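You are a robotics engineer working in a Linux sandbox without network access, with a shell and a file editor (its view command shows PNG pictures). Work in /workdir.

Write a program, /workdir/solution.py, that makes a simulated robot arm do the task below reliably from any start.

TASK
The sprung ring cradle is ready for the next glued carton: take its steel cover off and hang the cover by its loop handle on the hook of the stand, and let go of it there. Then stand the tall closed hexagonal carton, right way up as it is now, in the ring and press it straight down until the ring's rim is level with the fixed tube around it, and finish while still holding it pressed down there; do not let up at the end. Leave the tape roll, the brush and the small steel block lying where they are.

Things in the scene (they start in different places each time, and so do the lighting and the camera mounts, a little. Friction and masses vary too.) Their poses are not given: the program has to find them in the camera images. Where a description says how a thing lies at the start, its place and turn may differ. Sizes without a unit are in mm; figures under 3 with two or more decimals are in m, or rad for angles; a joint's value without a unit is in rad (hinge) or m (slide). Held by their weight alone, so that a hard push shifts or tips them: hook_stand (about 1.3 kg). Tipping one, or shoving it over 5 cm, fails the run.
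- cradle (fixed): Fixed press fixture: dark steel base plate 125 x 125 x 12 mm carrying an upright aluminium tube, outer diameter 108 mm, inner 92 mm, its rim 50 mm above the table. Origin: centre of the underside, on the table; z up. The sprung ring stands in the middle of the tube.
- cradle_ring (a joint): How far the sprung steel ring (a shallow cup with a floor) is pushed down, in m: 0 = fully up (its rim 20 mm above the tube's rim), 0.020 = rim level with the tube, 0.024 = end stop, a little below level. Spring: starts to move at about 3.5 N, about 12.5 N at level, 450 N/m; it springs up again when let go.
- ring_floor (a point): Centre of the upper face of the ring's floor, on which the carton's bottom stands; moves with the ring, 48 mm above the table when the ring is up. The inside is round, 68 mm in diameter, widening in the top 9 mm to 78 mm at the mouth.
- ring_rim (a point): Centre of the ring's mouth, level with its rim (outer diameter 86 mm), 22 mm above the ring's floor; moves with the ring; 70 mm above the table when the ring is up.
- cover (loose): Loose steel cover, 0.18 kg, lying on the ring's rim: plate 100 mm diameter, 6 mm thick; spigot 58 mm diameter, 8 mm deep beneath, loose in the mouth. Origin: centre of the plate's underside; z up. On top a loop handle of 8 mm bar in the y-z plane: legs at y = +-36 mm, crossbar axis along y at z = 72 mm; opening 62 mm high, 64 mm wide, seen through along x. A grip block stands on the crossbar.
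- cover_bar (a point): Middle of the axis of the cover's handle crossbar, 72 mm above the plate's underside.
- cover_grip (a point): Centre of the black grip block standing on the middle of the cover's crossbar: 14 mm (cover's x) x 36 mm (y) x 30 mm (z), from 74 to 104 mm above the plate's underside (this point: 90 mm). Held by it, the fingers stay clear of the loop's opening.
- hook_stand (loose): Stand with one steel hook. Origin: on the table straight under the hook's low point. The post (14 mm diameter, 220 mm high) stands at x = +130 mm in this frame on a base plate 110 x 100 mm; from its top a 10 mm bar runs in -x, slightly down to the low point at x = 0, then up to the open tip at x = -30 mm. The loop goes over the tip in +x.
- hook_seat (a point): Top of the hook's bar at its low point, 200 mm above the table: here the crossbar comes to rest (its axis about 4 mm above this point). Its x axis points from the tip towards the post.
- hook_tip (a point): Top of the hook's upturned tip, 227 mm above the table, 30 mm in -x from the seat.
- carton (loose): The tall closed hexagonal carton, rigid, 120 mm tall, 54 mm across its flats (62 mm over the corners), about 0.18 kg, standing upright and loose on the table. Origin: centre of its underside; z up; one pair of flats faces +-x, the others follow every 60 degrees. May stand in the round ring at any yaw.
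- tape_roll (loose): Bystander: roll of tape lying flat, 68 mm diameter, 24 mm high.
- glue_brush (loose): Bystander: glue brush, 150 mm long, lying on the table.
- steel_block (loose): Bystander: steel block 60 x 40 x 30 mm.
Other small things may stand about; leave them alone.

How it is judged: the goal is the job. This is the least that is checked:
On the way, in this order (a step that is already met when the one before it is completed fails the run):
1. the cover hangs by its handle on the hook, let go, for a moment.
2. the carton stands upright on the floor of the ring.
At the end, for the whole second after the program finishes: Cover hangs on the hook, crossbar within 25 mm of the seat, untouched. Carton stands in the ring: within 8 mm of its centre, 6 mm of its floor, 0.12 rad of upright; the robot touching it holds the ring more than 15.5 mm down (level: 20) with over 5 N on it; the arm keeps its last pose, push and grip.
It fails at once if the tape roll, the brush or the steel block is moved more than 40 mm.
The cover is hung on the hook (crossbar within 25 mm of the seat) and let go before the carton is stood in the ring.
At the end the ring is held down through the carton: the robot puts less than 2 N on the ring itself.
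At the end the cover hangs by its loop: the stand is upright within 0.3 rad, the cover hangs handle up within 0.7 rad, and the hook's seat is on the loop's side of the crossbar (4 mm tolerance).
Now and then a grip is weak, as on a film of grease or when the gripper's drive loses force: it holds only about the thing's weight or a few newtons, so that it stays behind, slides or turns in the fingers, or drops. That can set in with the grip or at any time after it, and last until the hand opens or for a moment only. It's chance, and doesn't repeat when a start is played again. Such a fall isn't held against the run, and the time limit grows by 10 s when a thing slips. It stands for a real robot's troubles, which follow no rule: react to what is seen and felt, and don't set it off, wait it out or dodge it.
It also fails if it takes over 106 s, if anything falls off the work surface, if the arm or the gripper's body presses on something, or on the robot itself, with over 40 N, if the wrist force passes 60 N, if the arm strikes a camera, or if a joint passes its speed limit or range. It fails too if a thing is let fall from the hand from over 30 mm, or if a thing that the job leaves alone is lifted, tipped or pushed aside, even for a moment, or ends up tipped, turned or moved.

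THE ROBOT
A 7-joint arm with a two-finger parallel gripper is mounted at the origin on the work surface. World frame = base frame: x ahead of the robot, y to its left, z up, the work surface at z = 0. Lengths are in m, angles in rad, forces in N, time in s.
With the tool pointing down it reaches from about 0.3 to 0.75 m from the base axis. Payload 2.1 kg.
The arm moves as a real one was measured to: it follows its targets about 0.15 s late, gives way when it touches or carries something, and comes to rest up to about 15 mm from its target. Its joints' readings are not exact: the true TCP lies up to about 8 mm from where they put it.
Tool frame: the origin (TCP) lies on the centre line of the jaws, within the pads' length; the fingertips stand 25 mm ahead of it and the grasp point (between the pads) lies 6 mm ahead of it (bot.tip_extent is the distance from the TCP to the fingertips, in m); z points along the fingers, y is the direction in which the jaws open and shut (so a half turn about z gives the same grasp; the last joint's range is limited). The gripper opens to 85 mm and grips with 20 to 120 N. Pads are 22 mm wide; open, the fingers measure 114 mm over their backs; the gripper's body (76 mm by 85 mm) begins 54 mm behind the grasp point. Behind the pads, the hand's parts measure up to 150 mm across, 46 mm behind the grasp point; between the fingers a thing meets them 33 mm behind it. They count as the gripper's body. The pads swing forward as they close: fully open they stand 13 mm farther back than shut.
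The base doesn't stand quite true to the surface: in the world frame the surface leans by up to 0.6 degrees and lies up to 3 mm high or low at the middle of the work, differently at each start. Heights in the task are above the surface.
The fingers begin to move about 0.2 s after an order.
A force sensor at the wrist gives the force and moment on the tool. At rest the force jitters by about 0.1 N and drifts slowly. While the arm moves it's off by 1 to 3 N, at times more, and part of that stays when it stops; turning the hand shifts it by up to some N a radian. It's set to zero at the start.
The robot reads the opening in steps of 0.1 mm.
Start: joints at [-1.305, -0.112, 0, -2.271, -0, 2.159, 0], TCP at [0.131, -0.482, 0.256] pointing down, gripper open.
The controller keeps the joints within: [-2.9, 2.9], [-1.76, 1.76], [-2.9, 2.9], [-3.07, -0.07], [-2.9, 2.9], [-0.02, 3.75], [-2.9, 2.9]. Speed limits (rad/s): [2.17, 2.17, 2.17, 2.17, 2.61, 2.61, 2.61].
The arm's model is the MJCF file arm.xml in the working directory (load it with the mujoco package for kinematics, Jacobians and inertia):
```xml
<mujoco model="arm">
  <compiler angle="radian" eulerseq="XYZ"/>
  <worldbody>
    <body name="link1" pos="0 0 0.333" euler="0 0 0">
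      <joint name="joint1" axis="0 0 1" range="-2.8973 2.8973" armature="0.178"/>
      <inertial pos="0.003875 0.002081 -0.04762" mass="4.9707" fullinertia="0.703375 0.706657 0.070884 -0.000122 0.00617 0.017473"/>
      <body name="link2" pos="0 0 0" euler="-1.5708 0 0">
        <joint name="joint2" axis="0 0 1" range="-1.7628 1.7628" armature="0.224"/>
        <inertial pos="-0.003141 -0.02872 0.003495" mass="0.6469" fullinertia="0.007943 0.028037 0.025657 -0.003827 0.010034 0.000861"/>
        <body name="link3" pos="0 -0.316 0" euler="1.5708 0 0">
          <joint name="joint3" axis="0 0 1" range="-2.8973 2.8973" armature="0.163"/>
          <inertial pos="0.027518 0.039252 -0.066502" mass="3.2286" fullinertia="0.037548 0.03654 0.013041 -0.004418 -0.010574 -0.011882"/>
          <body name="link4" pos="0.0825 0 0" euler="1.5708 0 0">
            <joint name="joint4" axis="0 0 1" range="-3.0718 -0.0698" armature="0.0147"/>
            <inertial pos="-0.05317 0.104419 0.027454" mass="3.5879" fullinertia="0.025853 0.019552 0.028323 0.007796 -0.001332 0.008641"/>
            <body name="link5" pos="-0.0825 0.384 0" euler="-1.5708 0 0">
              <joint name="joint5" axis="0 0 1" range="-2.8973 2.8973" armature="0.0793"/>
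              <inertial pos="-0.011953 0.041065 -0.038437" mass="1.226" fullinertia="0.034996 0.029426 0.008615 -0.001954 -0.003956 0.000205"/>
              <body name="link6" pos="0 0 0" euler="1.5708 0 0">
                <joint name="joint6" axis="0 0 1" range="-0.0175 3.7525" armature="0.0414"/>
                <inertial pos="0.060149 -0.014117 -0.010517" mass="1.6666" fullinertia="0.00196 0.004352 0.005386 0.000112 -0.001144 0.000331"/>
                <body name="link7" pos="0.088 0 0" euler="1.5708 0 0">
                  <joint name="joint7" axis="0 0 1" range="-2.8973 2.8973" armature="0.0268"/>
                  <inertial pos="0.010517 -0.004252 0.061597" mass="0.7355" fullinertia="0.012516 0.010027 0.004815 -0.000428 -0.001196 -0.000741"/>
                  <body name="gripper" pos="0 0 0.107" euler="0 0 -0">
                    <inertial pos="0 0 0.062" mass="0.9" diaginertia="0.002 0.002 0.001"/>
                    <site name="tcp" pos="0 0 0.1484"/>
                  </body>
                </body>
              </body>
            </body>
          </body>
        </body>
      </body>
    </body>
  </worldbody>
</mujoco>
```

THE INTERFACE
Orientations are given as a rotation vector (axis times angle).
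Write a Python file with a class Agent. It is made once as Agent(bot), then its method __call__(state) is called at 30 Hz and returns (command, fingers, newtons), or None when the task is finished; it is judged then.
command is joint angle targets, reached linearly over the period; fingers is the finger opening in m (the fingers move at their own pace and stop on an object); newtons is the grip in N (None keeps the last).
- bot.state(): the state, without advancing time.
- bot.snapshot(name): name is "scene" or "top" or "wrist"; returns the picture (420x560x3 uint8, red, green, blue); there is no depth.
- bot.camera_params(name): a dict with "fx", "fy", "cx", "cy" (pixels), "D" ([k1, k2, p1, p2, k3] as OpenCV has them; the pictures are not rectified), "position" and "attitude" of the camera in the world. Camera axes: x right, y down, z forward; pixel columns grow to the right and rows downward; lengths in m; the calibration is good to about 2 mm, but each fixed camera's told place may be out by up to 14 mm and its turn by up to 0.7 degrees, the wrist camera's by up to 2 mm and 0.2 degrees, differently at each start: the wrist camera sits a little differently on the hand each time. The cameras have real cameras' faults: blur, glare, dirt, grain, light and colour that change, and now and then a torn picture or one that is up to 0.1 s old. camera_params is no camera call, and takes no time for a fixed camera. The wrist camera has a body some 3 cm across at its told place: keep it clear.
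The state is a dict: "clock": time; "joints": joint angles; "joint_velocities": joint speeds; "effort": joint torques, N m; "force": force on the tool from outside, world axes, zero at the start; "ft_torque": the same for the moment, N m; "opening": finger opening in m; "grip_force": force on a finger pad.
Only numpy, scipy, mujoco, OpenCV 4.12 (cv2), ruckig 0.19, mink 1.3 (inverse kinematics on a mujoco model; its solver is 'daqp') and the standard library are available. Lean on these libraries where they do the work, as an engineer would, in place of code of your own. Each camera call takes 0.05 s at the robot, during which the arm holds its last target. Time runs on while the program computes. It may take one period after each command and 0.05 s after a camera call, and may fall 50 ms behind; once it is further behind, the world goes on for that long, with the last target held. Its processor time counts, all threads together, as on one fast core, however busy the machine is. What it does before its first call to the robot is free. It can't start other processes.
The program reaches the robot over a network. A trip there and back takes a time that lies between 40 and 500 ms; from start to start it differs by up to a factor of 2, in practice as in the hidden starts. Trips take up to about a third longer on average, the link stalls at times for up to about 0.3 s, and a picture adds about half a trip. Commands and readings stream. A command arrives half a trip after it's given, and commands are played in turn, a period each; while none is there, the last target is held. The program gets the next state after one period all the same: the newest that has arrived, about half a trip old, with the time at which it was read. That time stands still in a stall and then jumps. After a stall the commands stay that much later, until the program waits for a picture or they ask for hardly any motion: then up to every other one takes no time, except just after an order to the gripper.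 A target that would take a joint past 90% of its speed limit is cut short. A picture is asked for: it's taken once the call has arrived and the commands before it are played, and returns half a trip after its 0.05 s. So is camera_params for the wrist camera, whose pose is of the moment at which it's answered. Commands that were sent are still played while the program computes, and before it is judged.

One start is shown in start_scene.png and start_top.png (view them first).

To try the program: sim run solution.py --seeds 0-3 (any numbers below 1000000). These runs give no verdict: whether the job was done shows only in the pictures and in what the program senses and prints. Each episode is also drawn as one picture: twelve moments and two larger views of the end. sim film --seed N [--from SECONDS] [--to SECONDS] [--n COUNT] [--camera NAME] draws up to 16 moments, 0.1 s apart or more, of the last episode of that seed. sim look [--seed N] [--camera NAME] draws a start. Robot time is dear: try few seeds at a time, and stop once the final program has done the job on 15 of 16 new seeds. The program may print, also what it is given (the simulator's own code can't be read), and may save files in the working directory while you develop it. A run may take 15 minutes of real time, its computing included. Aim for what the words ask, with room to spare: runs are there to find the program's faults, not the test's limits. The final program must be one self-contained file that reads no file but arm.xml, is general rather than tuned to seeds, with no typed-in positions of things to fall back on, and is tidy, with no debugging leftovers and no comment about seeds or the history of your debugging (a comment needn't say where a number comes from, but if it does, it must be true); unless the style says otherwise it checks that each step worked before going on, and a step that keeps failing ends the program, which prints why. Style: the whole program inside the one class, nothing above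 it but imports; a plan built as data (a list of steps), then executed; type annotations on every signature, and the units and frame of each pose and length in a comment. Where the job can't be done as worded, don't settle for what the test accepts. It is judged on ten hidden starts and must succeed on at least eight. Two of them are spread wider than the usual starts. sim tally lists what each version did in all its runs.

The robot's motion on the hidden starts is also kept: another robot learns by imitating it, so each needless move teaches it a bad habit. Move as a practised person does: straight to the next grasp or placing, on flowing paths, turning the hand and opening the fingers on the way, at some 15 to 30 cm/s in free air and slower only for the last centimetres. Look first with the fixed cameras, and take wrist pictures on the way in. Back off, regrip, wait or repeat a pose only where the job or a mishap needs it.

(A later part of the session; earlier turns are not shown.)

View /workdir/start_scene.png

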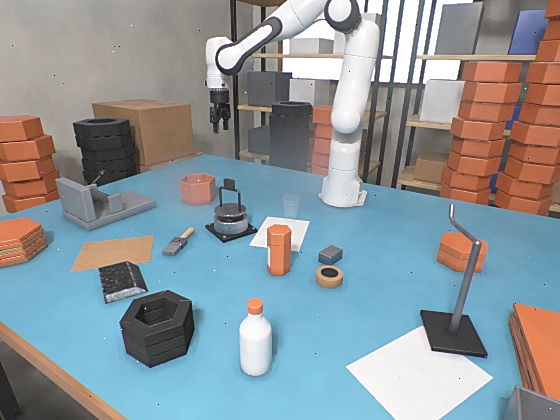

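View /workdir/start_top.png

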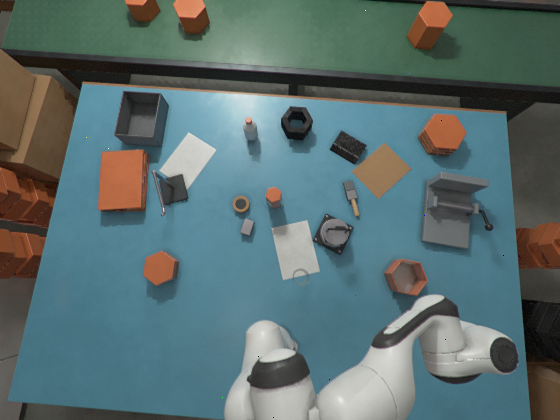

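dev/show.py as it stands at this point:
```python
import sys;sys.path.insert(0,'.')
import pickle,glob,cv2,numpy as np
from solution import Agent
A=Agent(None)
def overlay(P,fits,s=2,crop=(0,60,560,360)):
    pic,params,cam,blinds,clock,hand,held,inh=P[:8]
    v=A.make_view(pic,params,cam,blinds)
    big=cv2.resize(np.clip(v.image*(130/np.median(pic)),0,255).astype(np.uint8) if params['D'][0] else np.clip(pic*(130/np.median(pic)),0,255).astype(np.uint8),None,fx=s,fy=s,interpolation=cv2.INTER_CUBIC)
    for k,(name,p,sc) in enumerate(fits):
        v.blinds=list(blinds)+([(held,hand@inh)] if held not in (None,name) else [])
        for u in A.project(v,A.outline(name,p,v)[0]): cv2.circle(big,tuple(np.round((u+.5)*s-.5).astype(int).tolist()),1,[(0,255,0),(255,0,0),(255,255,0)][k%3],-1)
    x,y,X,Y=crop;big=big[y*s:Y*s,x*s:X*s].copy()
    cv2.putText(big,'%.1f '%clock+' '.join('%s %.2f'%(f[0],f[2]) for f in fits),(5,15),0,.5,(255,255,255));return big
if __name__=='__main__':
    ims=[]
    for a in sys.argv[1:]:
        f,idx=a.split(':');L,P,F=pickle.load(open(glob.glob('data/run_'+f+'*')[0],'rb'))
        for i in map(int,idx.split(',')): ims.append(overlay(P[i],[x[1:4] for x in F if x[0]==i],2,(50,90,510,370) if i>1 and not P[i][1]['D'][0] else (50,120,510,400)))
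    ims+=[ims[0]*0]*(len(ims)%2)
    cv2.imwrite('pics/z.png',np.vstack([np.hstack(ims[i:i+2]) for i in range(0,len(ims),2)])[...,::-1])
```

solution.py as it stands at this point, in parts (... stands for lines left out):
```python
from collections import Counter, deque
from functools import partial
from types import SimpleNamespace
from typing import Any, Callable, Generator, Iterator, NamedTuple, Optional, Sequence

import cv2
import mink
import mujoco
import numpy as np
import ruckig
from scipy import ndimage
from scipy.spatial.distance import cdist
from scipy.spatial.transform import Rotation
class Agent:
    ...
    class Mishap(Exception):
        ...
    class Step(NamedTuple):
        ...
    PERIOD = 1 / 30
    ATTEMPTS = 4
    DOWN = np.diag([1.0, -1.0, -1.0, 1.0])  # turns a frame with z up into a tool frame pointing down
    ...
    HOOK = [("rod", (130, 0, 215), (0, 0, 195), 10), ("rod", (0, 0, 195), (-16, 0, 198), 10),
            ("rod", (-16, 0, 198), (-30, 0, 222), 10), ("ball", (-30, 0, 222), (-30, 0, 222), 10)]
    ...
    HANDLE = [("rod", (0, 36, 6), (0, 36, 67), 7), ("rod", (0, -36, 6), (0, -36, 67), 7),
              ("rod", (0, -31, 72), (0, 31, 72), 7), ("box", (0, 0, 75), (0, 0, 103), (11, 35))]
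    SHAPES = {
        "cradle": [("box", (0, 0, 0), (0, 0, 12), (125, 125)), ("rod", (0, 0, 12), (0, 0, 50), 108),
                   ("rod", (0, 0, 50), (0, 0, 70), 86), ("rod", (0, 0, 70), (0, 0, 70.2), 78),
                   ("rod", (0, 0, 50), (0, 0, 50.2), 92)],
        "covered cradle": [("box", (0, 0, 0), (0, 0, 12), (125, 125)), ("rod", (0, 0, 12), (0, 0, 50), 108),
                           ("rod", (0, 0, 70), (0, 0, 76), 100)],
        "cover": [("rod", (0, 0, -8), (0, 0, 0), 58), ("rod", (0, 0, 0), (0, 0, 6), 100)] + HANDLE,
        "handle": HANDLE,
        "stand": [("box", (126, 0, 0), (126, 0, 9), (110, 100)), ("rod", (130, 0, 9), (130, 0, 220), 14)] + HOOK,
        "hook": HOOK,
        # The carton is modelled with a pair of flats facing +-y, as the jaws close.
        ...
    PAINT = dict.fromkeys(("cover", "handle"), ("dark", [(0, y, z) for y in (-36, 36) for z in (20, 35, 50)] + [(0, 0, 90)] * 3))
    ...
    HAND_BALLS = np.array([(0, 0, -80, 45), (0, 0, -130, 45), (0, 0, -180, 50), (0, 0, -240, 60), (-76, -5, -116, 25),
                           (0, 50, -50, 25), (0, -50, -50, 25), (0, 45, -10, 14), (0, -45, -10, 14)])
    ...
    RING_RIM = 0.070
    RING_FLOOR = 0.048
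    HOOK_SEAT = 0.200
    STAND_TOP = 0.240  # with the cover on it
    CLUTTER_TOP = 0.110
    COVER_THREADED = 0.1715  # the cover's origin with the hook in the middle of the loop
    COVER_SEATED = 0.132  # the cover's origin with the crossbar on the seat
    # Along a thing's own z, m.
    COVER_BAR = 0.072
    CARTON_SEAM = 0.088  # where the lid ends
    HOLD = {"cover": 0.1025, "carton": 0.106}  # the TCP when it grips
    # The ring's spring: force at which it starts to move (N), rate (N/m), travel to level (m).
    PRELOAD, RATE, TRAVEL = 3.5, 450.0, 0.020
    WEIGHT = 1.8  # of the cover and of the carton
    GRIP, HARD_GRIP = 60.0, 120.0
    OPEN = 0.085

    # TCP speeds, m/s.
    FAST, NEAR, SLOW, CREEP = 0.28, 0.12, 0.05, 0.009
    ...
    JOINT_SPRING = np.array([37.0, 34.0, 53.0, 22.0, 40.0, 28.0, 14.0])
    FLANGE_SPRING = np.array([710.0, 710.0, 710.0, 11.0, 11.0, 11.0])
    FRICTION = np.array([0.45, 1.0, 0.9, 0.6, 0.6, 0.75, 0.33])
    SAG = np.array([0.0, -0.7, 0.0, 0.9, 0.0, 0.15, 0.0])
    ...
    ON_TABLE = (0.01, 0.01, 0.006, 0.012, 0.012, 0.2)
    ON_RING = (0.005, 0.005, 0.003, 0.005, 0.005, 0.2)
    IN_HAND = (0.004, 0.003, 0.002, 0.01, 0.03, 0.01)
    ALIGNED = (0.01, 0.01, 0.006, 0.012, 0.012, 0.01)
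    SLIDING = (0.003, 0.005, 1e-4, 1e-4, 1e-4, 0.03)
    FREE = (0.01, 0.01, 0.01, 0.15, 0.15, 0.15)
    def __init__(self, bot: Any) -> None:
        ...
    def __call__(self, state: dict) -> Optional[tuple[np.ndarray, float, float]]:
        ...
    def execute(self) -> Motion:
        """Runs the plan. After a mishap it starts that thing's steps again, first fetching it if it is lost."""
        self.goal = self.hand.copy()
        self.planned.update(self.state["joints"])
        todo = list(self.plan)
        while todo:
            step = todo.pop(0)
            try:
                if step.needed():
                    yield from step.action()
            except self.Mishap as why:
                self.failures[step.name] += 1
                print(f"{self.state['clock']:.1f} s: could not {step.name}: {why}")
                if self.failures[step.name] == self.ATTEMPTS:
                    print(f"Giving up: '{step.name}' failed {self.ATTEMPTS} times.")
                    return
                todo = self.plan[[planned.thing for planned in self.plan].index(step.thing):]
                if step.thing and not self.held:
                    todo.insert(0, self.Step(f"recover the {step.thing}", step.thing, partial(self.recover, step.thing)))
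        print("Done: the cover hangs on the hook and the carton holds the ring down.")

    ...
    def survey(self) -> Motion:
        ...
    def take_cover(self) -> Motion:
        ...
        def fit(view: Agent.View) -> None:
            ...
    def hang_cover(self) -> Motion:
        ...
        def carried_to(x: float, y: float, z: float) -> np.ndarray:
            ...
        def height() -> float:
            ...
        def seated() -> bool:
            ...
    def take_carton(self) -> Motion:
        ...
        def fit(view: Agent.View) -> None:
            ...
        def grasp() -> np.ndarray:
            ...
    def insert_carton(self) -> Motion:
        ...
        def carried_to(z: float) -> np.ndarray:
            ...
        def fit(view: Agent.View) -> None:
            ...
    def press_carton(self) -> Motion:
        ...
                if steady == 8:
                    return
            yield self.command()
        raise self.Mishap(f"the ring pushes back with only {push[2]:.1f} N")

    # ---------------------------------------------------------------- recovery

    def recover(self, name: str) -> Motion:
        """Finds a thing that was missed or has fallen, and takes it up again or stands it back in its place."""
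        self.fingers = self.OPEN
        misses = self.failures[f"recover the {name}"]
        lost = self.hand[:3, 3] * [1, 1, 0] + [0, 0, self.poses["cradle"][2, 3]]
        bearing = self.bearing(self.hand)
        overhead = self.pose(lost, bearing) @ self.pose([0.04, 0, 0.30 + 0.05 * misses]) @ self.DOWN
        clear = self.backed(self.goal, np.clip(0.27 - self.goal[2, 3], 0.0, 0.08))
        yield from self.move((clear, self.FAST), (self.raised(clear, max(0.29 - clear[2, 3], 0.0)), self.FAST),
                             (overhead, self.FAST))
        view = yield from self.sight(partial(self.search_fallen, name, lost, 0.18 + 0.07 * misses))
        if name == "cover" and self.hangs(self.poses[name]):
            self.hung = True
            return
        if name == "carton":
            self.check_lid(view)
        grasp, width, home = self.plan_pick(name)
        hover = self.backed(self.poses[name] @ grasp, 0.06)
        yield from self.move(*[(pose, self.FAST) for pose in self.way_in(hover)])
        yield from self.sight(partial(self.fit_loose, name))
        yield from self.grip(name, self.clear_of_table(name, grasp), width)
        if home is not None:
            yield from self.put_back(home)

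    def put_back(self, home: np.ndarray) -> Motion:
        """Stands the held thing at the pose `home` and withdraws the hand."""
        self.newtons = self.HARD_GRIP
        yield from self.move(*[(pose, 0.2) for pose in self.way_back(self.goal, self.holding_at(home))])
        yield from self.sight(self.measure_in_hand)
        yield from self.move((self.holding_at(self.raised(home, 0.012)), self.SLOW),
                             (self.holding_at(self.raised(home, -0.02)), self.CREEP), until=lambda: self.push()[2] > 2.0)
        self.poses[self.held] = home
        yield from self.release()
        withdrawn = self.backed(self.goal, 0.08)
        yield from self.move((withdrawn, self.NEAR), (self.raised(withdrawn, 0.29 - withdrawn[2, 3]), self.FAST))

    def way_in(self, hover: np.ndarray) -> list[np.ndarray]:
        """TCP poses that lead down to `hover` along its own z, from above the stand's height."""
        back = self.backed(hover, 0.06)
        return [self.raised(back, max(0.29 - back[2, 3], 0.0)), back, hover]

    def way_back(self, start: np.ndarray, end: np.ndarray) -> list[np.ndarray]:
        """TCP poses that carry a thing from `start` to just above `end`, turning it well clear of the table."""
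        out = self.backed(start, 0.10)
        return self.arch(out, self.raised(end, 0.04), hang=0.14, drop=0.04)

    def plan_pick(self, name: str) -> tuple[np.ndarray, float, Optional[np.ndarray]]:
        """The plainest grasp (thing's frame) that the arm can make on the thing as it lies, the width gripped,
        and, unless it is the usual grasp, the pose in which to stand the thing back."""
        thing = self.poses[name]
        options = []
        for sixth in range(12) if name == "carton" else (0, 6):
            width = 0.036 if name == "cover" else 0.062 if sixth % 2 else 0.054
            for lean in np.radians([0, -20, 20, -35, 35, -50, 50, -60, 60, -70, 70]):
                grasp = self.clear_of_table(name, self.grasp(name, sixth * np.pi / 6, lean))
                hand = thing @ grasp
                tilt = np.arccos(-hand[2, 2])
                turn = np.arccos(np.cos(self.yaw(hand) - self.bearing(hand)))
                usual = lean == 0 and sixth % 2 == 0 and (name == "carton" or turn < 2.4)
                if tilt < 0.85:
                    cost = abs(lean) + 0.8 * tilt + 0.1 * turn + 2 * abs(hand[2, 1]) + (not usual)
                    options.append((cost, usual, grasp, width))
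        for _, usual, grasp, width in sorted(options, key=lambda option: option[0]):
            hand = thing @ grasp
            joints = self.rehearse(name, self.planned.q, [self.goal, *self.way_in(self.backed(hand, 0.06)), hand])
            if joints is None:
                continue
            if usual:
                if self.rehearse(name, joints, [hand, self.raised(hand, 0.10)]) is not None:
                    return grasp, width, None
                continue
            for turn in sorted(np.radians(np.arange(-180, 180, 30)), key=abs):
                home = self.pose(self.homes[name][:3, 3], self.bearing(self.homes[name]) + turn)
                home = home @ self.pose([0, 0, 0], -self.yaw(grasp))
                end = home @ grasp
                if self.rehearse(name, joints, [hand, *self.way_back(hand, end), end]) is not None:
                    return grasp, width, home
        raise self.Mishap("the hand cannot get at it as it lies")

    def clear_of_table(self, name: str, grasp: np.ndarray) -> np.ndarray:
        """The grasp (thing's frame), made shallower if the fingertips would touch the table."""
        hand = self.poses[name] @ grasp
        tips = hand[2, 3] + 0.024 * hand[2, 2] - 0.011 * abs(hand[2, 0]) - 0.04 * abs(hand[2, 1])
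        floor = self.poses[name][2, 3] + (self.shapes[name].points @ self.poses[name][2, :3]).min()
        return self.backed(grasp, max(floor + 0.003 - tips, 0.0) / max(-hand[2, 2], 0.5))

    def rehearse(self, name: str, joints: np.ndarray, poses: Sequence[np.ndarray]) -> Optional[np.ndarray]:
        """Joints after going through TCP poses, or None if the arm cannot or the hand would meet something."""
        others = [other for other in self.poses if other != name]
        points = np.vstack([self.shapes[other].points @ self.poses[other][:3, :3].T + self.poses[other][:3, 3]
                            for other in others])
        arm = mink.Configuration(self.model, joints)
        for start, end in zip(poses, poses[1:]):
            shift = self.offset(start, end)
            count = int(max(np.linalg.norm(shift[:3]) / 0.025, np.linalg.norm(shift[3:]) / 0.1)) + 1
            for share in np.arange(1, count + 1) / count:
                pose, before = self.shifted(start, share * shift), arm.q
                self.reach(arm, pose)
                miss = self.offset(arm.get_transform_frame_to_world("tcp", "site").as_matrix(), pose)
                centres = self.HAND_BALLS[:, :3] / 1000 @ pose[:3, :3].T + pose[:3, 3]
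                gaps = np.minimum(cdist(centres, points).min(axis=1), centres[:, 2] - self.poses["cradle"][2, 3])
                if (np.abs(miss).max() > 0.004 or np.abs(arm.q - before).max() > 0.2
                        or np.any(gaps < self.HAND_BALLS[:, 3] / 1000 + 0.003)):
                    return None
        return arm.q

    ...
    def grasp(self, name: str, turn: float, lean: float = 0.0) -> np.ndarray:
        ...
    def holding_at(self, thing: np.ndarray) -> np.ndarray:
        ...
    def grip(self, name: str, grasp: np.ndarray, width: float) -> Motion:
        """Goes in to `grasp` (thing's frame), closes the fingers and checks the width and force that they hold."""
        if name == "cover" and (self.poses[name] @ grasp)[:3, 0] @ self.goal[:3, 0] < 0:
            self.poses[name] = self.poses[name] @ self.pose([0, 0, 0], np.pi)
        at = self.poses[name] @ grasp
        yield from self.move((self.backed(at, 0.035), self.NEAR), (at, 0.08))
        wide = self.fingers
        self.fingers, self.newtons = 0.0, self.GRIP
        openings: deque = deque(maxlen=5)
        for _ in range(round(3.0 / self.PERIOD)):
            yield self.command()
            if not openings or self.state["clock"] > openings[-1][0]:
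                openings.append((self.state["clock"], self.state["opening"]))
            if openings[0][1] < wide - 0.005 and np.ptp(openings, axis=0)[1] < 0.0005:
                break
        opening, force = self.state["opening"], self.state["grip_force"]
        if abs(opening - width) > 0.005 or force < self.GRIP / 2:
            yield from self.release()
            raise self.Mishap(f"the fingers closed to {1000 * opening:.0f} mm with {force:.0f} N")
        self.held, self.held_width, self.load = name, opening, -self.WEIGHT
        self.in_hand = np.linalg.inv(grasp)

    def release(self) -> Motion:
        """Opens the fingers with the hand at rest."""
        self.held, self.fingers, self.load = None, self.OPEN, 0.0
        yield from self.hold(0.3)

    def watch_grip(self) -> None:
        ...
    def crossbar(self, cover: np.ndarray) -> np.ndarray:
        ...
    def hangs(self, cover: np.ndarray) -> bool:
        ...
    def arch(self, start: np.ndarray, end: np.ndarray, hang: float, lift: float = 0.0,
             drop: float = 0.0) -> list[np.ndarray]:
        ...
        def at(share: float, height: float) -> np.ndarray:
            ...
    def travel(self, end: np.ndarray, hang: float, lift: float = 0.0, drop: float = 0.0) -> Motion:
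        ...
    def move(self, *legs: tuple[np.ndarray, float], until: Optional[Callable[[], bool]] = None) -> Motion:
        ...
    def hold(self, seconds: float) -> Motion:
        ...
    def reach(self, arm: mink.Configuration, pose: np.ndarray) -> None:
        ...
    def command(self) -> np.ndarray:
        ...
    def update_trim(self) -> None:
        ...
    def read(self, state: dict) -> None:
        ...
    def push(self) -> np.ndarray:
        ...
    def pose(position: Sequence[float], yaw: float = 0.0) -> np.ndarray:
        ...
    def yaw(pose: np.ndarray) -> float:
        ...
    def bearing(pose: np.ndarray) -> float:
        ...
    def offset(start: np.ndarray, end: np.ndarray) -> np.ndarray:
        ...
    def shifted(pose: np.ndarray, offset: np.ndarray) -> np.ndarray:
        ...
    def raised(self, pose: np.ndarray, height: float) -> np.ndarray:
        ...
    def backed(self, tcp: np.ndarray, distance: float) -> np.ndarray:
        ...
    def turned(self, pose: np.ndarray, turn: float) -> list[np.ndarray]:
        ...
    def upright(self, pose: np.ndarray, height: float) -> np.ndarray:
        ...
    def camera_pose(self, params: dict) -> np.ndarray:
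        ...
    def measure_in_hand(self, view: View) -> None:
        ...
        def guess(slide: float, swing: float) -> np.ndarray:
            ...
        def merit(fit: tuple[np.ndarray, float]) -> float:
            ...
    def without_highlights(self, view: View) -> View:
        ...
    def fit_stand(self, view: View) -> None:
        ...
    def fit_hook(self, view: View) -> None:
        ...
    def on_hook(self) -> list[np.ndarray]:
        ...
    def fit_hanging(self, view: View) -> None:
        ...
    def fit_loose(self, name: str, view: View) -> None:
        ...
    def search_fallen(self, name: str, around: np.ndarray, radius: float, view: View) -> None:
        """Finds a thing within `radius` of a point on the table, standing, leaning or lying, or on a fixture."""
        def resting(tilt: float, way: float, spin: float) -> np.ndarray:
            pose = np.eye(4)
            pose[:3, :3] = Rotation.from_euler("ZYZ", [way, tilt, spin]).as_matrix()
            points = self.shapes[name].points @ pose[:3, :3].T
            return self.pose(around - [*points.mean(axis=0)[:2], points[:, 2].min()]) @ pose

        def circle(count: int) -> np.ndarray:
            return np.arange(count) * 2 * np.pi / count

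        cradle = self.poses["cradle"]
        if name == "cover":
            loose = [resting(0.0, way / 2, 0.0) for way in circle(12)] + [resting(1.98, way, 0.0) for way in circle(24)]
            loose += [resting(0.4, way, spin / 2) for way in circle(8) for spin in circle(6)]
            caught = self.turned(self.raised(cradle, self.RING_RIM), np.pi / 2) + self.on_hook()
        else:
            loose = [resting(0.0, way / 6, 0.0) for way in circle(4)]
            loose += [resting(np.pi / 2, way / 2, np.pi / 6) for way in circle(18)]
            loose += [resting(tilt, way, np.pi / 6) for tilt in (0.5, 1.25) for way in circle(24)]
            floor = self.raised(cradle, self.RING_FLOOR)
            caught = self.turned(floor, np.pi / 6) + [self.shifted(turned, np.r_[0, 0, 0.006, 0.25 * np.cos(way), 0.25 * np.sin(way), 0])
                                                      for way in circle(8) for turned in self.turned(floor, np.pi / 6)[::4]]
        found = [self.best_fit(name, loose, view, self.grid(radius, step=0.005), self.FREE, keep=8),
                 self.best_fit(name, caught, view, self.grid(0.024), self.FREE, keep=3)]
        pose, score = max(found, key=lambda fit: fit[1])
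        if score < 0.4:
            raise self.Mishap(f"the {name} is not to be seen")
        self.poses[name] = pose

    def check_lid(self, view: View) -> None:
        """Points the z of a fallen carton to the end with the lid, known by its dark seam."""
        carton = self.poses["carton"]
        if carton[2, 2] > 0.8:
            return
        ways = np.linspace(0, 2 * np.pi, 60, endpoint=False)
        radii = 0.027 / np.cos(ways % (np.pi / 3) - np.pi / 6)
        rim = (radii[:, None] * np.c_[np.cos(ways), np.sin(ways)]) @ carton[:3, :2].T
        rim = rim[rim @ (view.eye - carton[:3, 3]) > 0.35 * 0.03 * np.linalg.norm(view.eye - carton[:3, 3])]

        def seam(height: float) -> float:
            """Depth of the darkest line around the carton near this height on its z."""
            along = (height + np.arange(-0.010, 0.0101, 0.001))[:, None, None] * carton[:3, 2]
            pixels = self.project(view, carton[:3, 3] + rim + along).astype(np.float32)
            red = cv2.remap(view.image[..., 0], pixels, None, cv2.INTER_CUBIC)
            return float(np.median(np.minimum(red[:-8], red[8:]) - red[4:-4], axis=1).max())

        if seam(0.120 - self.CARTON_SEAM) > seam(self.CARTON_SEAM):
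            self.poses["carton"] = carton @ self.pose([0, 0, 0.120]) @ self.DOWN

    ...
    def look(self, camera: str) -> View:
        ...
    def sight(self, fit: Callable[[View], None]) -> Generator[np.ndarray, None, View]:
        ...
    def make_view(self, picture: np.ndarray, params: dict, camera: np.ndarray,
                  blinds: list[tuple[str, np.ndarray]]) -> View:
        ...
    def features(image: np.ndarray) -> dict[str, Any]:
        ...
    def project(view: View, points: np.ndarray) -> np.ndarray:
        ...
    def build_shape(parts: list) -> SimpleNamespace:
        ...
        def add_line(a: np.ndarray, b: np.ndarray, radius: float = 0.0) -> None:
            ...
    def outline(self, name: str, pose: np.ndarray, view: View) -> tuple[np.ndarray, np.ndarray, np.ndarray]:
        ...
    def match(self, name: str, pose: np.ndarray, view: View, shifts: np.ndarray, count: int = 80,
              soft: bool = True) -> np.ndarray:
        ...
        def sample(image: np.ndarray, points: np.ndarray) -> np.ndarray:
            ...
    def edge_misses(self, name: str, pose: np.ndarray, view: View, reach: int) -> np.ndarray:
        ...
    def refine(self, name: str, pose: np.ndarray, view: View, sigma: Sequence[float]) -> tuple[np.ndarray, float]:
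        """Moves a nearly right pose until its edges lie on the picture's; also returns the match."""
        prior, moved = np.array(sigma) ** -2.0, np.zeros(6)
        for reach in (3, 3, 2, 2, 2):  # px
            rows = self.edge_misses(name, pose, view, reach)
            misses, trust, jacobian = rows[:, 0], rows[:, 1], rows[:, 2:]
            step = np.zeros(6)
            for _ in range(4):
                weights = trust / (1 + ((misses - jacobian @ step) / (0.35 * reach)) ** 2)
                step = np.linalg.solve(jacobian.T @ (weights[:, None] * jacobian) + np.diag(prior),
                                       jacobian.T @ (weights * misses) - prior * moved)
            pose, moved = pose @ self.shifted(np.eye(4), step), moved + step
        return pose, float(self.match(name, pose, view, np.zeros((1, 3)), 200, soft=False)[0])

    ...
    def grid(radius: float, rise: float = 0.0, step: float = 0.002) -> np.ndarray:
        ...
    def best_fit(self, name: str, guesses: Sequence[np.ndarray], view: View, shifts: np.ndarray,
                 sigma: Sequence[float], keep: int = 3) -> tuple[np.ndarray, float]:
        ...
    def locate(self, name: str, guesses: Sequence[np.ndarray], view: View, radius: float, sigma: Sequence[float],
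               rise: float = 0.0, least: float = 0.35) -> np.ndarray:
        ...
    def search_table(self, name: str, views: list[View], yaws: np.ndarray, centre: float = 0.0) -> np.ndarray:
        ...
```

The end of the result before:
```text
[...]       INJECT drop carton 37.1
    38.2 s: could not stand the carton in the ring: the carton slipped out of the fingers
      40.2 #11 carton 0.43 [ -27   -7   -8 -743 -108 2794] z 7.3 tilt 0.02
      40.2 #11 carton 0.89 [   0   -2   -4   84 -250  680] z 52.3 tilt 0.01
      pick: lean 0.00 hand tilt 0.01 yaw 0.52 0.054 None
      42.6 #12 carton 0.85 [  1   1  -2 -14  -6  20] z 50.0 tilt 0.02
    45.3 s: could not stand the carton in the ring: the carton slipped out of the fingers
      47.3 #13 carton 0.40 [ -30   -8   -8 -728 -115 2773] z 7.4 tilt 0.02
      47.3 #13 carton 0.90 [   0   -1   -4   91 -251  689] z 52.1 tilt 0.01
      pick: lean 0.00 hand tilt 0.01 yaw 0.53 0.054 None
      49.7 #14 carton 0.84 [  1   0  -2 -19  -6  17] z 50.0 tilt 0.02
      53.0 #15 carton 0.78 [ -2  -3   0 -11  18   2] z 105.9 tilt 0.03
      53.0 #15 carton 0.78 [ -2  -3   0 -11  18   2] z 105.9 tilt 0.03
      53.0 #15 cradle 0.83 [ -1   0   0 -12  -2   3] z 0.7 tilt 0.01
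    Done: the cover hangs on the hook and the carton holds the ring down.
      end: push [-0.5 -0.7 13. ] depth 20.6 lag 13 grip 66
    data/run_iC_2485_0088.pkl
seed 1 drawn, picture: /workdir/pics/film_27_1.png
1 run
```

```bash
cd /workdir; python dev/show.py iA_2655:3,5 iB_2541:4,7; sim film --seed 2 --from 12.8 --to 14.3 --n 8 --camera scene
```

View /workdir/pics/z.png

```text
picture: /workdir/pics/part_2_2.png
```

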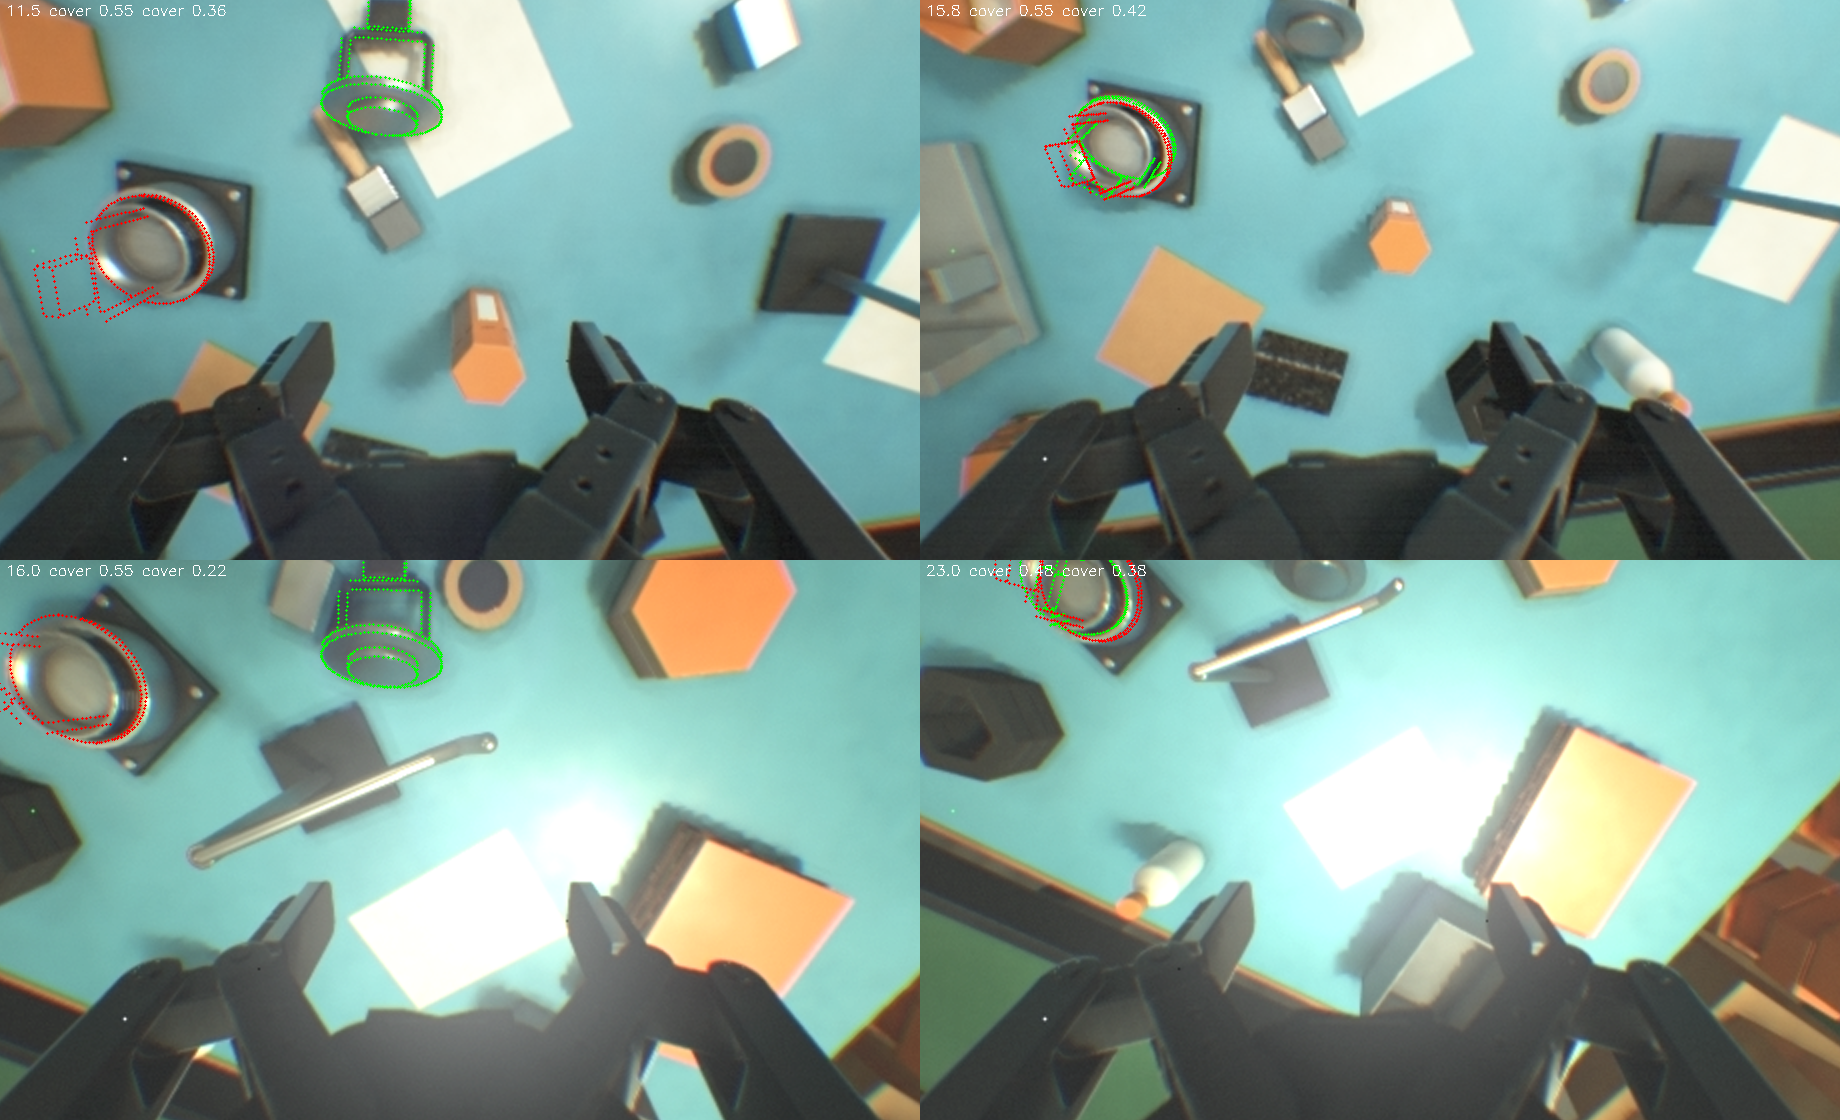

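```bash
cd /workdir; cat > dev/t13.py <<'E'
import sys;sys.path.insert(0,'dev');sys.path.insert(0,'.')
from show import *
import time,mink,collections
from scipy.spatial.transform import Rotation
from scipy.spatial.distance import cdist
np.set_printoptions(precision=2,suppress=True,linewidth=200)
def setup(f,i):
    L,P,F=pickle.load(open(glob.glob('data/run_'+f+'*')[0],'rb'));A.poses=dict(P[i][8]);A.homes={k:A.poses[k] for k in('cover','carton')};A.goal=A.hand=P[i][5]
    A.planned.update([l for l in L if l['s']['clock']<=P[i][4]+.3][-1]['s']['joints']);return [x for x in F if x[0]==i][0][2]
def rehearse(name,joints,poses):
    self=A
    others=[o for o in self.poses if o!=name];points=np.vstack([self.shapes[o].points@self.poses[o][:3,:3].T+self.poses[o][:3,3] for o in others]);arm=mink.Configuration(self.model,joints)
    for n,(start,end) in enumerate(zip(poses,poses[1:])):
        shift=self.offset(start,end);count=int(max(np.linalg.norm(shift[:3])/.025,np.linalg.norm(shift[3:])/.1))+1
        for share in np.arange(1,count+1)/count:
            pose,before=self.shifted(start,share*shift),arm.q;self.reach(arm,pose)
            miss=self.offset(arm.get_transform_frame_to_world("tcp","site").as_matrix(),pose);c=self.HAND_BALLS[:,:3]/1000@pose[:3,:3].T+pose[:3,3]
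            gaps=np.minimum(cdist(c,points).min(1),c[:,2]-self.poses['cradle'][2,3])-self.HAND_BALLS[:,3]/1000-.003
            if np.abs(miss).max()>.004 or np.abs(arm.q-before).max()>.2 or gaps.min()<0:
                print('   leg',n,'of',len(poses)-1,'share %.2f miss %.3f step %.2f gap %.3f'%(share,np.abs(miss).max(),np.abs(arm.q-before).max(),gaps.min()),gaps.argmin(),arm.q);return None
    print('   ok',arm.q);return arm.q
if __name__=='__main__':
  for f,i in (('iA_2655',3),('iB_2541',4)):
    A.poses['cover']=p=setup(f,i);A.poses['cover']=p;print(p);A.rehearse=rehearse
    try: print(A.plan_pick('cover'))
    except A.Mishap as e: print(e)
E
python dev/t13.py
```

```text
[[ 0.38 -0.23 -0.89  0.4 ]
 [-0.12 -0.97  0.2  -0.14]
 [-0.92  0.03 -0.4   0.05]
 [ 0.    0.    0.    1.  ]]
   leg 0 of 4 share 0.58 miss 0.019 step 0.16 gap 0.285 8 [-0.15 -1.03 -0.13 -2.99 -0.17  2.38  0.06]
   leg 0 of 4 share 0.62 miss 0.006 step 0.45 gap 0.271 8 [ 0.55 -1.23 -0.49 -2.99 -1.1   1.86 -1.05]
the hand cannot get at it as it lies
[[ 0.36  0.5  -0.79  0.5 ]
 [ 0.19 -0.86 -0.47  0.22]
 [-0.92  0.02 -0.4   0.05]
 [ 0.    0.    0.    1.  ]]
   leg 0 of 4 share 0.83 miss 0.135 step 1.06 gap 0.195 8 [-0.43 -1.29  0.92 -2.99  1.2   2.17 -0.85]
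   leg 0 of 4 share 0.84 miss 0.003 step 0.32 gap 0.210 8 [-0.03 -0.93  0.39 -2.99  1.19  2.49  1.54]
the hand cannot get at it as it lies
```

```bash
cd /workdir; python - <<'E'
exec(open('dev/ed.py').read())
rep('''                if step.thing and not self.held:
''','''                if step.thing and not self.held:
                    if step in self.plan:
                        self.poses[step.thing] = self.hand @ self.DOWN
''')
between('    def recover(','    def clear_of_table','''    def recover(self, name: str) -> Motion:
        """Finds a thing that was missed or has fallen, and takes it up again or stands it back in its place."""
        self.fingers = self.OPEN
        misses = self.failures[f"recover the {name}"]
        lost = self.pose([*self.poses[name][:2, 3], self.poses["cradle"][2, 3]], self.bearing(self.poses[name]))
        clear = self.backed(self.goal, np.clip(0.27 - self.goal[2, 3], 0.0, 0.06))
        overhead = lost @ self.pose([0.03, 0, 0.30 + 0.04 * misses]) @ self.DOWN
        yield from self.move(*[(pose, self.FAST) for pose in self.arch(clear, overhead, hang=0.025)])
        view = yield from self.sight(partial(self.search_fallen, name, lost[:3, 3], 0.18 + 0.06 * misses))
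        if name == "cover" and self.hangs(self.poses[name]):
            self.hung = True
            return
        if name == "carton":
            self.check_lid(view)
        self.poses[name], grasp, width, home = self.plan_pick(name)
        self.fingers = min(width + 0.026, self.OPEN)
        yield from self.move(*[(pose, 0.2) for pose in self.way_in(self.poses[name] @ grasp)])
        yield from self.sight(partial(self.fit_loose, name))
        yield from self.grip(name, self.clear_of_table(name, self.poses[name], grasp), width)
        if home is not None:
            yield from self.put_back(home)

    def put_back(self, home: np.ndarray) -> Motion:
        """Stands the held thing at the pose `home` and withdraws the hand."""
        self.newtons = self.HARD_GRIP
        yield from self.move(*[(pose, 0.2) for pose in self.way_back(self.goal, self.holding_at(home))])
        yield from self.sight(self.measure_in_hand)
        yield from self.move((self.holding_at(self.raised(home, 0.016)), self.SLOW),
                             (self.holding_at(self.raised(home, -0.02)), self.CREEP), until=lambda: self.push()[2] > 2.5)
        if self.push()[2] < 1.5:
            raise self.Mishap("it did not touch down")
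        turn = 2 * np.pi / self.SYMMETRY[self.held]
        self.poses[self.held] = home @ self.pose([0, 0, 0], turn * np.round((self.bearing(home) - self.yaw(home)) / turn))
        way_out = self.way_out(self.goal, self.poses[self.held])
        yield from self.release()
        yield from self.move(*[(pose, 0.2) for pose in way_out])

    def way_in(self, grasp: np.ndarray) -> list[np.ndarray]:
        """TCP poses that lead from the goal to 6 cm short of the TCP pose `grasp`, at the end along its z."""
        return [*self.arch(self.goal, self.backed(grasp, 0.09), hang=0.025), self.backed(grasp, 0.06)]

    def way_back(self, start: np.ndarray, end: np.ndarray) -> list[np.ndarray]:
        """TCP poses that carry a thing from `start` to just above `end`, turning it well clear of the table."""
        return [self.backed(start, 0.08), *self.arch(self.backed(start, 0.08), self.raised(end, 0.04), hang=0.12, drop=0.02)]

    def way_out(self, start: np.ndarray, thing: np.ndarray) -> list[np.ndarray]:
        """TCP poses that draw a leaning hand off an upright thing and bring it above it, pointing down."""
        return [self.backed(start, 0.06), self.raised(self.backed(start, 0.06), 0.06), self.raised(thing, 0.19) @ self.DOWN]

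    def plan_pick(self, name: str) -> tuple[np.ndarray, np.ndarray, float, Optional[np.ndarray]]:
        """The plainest grasp that the arm can make on a thing as it lies.

        Returns the thing's pose, turned by its symmetry to suit; the grasp in that frame; the width gripped;
        and, unless it is the usual grasp, the pose in which to stand the thing back.
        """
        grips = [(0.0, 0.036)] if name == "cover" else [(0.0, 0.054), (np.pi / 6, 0.062)]  # (turn, width)
        steps = np.arange(self.SYMMETRY[name]) * 2 * np.pi / self.SYMMETRY[name]
        leans = np.radians([0, 20, 35, 50, 65, 80, 90, 100, -20, -35, -50, -65, -80, -90, -100])
        options = []
        for step, (turn, width), lean in product(steps, grips, leans):
            thing = self.poses[name] @ self.pose([0, 0, 0], step)
            grasp = self.clear_of_table(name, thing, self.grasp(name, turn, lean))
            hand = thing @ grasp
            tilt, twist = np.arccos(-hand[2, 2]), np.arccos(np.cos(self.yaw(hand) - self.bearing(hand)))
            usual = lean == 0 and turn == 0 and twist < 2.0
            if tilt < 0.75 and abs(hand[2, 1]) < (0.65 if usual else 0.4):
                options.append((abs(lean) + 1.2 * tilt + 0.1 * twist + (not usual), usual, thing, grasp, width))
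        for _, usual, thing, grasp, width in sorted(options, key=lambda option: option[0]):
            hand = thing @ grasp
            joints = self.rehearse(name, self.planned.q, [self.goal, *self.way_in(hand), hand])
            if joints is None:
                continue
            if usual:
                if self.rehearse(name, joints, [hand, self.raised(hand, 0.10)]) is not None:
                    return thing, grasp, width, None
                continue
            bearing = self.bearing(self.homes[name])
            homes = [self.pose(self.homes[name][:3, 3], yaw) for yaw in np.arange(12) * np.pi / 6]
            for home in sorted(homes, key=lambda home: np.linalg.norm(self.offset(hand, home @ grasp)[3:])):
                end = home @ grasp
                way = [hand, *self.way_back(hand, end), end, *self.way_out(end, self.pose(home[:3, 3], bearing))]
                if self.rehearse(name, joints, way) is not None:
                    return thing, grasp, width, home
        raise self.Mishap("the hand cannot get at it as it lies")

''')
between('    def clear_of_table','    def rehearse','''    def clear_of_table(self, name: str, thing: np.ndarray, grasp: np.ndarray) -> np.ndarray:
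        """The grasp (thing's frame), made shallower if the fingertips would touch what the thing rests on."""
        hand = thing @ grasp
        tips = hand[2, 3] + 0.024 * hand[2, 2] - 0.011 * abs(hand[2, 0]) - 0.04 * abs(hand[2, 1])
        floor = thing[2, 3] + (self.shapes[name].points @ thing[2, :3]).min()
        return self.backed(grasp, max(floor + 0.001 - tips, 0.0) / max(-hand[2, 2], 0.5))

''')
between('                centres = self.HAND_BALLS','        return arm.q','''                centres = np.vstack([self.HAND_BALLS[:, :3] / 1000 @ pose[:3, :3].T + pose[:3, 3], arm.data.body("link6").xpos])
                gaps = np.minimum(cdist(centres, points).min(axis=1), centres[:, 2] - self.poses["cradle"][2, 3])
                gaps = np.minimum(gaps, np.hypot(centres[:, 0], centres[:, 1]) - 0.12)  # the arm's own column
                if np.abs(miss).max() > 0.004 or np.abs(arm.q - before).max() > 0.2 or np.any(gaps < radii):
                    return None
''')
rep('''        arm = mink.Configuration(self.model, joints)
''','''        radii = np.r_[self.HAND_BALLS[:, 3] / 1000, 0.075] + 0.003  # the last is the wrist's
        arm = mink.Configuration(self.model, joints)
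''')
between('        if name == "cover" and (self.poses[name] @ grasp)','        at = self.poses[name] @ grasp','')
rep('from functools import partial\n','from functools import partial\nfrom itertools import product\n')
rep('''    # The ring's spring''','''    SYMMETRY = {"cover": 2, "carton": 6}  # how many turns about its z look the same
    # The ring's spring''')
rep('''self.held, self.fingers, self.load = None, self.OPEN, 0.0''','''self.held, self.fingers, self.load = None, min(self.state["opening"] + 0.03, self.OPEN), 0.0''')
between('''        found = [self.best_fit(name, loose''','    def check_lid','''        shifts = self.grid(radius, step=0.005)
        shifts = shifts[np.linalg.norm((around + shifts - cradle[:3, 3])[:, :2], axis=1) > 0.06]
        found = [self.best_fit(name, loose, view, shifts, self.FREE, keep=8),
                 self.best_fit(name, caught, view, self.grid(0.024), self.FREE)]
        if name == "cover":
            # Any round thing matches the plate, so the handle counts double.
            found = [(pose, (score + self.match("handle", pose, view, self.grid(0.0), soft=False)[0]) / 2) for pose, score in found]
        pose, score = max(found, key=lambda fit: fit[1])
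        if score < 0.35:
            raise self.Mishap(f"the {name} is not to be seen")
        self.poses[name] = pose

''')
rep('np.zeros((1, 3)), 200','self.grid(0.0), 200')
save()
E
sed -i 's/r=super().plan_pick(name);h=.*/r=super().plan_pick(name);h=r[0]@r[1];print("  pick: lean %.2f hand tilt %.2f yaw %.2f"%(np.arccos(min(1,-r[1][2,2])),np.arccos(min(1,-h[2,2])),self.yaw(h)),r[2],None if r[3] is None else (r[3]@r[1])[:3,2]*10);return r/' dev/wrap.py
cat > dev/t14.py <<'E'
import sys;sys.path.insert(0,'dev')
from t13 import *
rng=np.random.default_rng(0)
def goto(T):
    A.planned.update(np.array([0,-.112,0,-2.271,0,2.159,0]));s=A.planned.get_transform_frame_to_world('tcp','site').as_matrix()
    for u in np.linspace(0,1,30):A.reach(A.planned,A.shifted(s,u*A.offset(s,T)))
    A.goal=T
for f,i in (('iA_2655',3),('iB_2541',4)):
    p=setup(f,i);A.poses['cover']=p
    try: r=A.plan_pick('cover');print('real ok',np.degrees(np.arccos(-r[1][2,2])))
    except A.Mishap as e: print(e)
for name,tilt,spin in (('cover',1.98,0),('cover',0,0),('carton',np.pi/2,np.pi/6)):
    res=[];ts=[]
    for n in range(40):
        f=['d_2485','d_2522','d_2556','d_2847'][n%4];setup(f,4);A.homes['cover']=A.raised(A.poses['cradle'],.07)
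        a,b=(A.poses['cradle'],A.poses['stand']@A.pose([-.08,0,0])) if name=='cover' else (A.poses['carton'],A.poses['cradle'])
        if name=='carton':A.poses['cover']=A.raised(A.poses['stand'],.132)
        while 1:
            c=a[:3,3]+rng.random()*(b-a)[:3,3]+np.r_[rng.normal(0,.04,2),0]
            if all(np.linalg.norm((c-q)[:2])>.12 for q in [A.poses['cradle'][:3,3],(A.poses['stand']@[.125,0,0,1])[:3]]+([A.poses['carton'][:3,3]] if name=='cover' else [])):break
        T=np.eye(4);w=rng.uniform(-np.pi,np.pi);T[:3,:3]=Rotation.from_euler('ZYZ',[w,tilt,spin]).as_matrix();pts=A.shapes[name].points@T[:3,:3].T;T[:3,3]=c-[*pts.mean(0)[:2],pts[:,2].min()]
        A.poses[name]=T;goto(A.pose(c,A.bearing(T))@A.pose([.03,0,.3])@A.DOWN);t=time.time()
        try: r=A.plan_pick(name);res.append(round(np.degrees(np.arccos(min(1,-r[1][2,2])))))
        except A.Mishap: res.append('X');print('  fail',f,c,'dir',round(np.degrees(w)),'seat',A.crossbar(A.pose(c))[:2])
        ts.append(time.time()-t)
    print(name,tilt,collections.Counter(res),'time %.1f max %.1f'%(np.mean(ts),max(ts)))
E
OMP_NUM_THREADS=1 python dev/t14.py
```

```text
the hand cannot get at it as it lies
the hand cannot get at it as it lies
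  fail d_2485 [ 0.59 -0.15  0.  ] dir 157 seat [0.05 0.17]
  fail d_2522 [ 0.42 -0.02 -0.  ] dir 44 seat [-0.07 -0.08]
  fail d_2556 [0.52 0.07 0.  ] dir 107 seat [-0.12  0.38]
  fail d_2847 [ 0.44 -0.14  0.  ] dir 159 seat [-0.02 -0.12]
  fail d_2485 [ 0.58 -0.34  0.  ] dir 0 seat [-0.03 -0.  ]
  fail d_2522 [ 0.45  0.05 -0.  ] dir -1 seat [-0.04 -0.01]
  fail d_2522 [ 0.38  0.06 -0.  ] dir 170 seat [-0.11  0.  ]
  fail d_2847 [ 0.46 -0.07  0.  ] dir 14 seat [-0.02 -0.05]
  fail d_2522 [ 0.38  0.1  -0.  ] dir -156 seat [-0.11  0.04]
  fail d_2847 [ 0.39 -0.17  0.  ] dir -76 seat [-0.06 -0.17]
  fail d_2485 [ 0.59 -0.29  0.  ] dir 34 seat [0.   0.04]
  fail d_2847 [ 0.43 -0.14  0.  ] dir 160 seat [-0.03 -0.12]
  fail d_2485 [ 0.52 -0.36  0.  ] dir -83 seat [-0.09 -0.  ]
  fail d_2847 [ 0.43 -0.03  0.  ] dir 153 seat [-0.05 -0.02]
  fail d_2522 [ 0.39 -0.04 -0.  ] dir 37 seat [-0.09 -0.1 ]
  fail d_2556 [ 0.53 -0.3   0.01] dir -40 seat [-0.05  0.01]
  fail d_2485 [ 0.47 -0.17  0.  ] dir 63 seat [-0.07  0.2 ]
  fail d_2847 [ 0.48 -0.11  0.  ] dir -114 seat [ 0.01 -0.09]
cover 1.98 Counter({100: 19, 'X': 18, 90: 2, 80: 1}) time 0.1 max 0.4
  fail d_2847 [ 0.46 -0.04  0.  ] dir 12 seat [-0.02 -0.02]
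cover 0 Counter({0: 35, 20: 3, 'X': 1, 35: 1}) time 0.0 max 0.1
  fail d_2522 [ 0.47  0.19 -0.  ] dir -110 seat [-0.03  0.14]
  fail d_2847 [ 0.49 -0.16  0.  ] dir -52 seat [ 0.03 -0.14]
  fail d_2847 [ 0.46 -0.07  0.  ] dir 67 seat [-0.02 -0.06]
  fail d_2485 [0.56 0.11 0.  ] dir 109 seat [0.13 0.42]
  fail d_2847 [0.55 0.15 0.  ] dir -114 seat [0.03 0.18]
carton 1.5707963267948966 Counter({80: 21, 90: 12, 'X': 5, 65: 2}) time 0.2 max 1.3
/workdir/solution.py:400: RuntimeWarning: invalid value encountered in arccos
  tilt, twist = np.arccos(-hand[2, 2]), np.arccos(np.cos(self.yaw(hand) - self.bearing(hand)))
```

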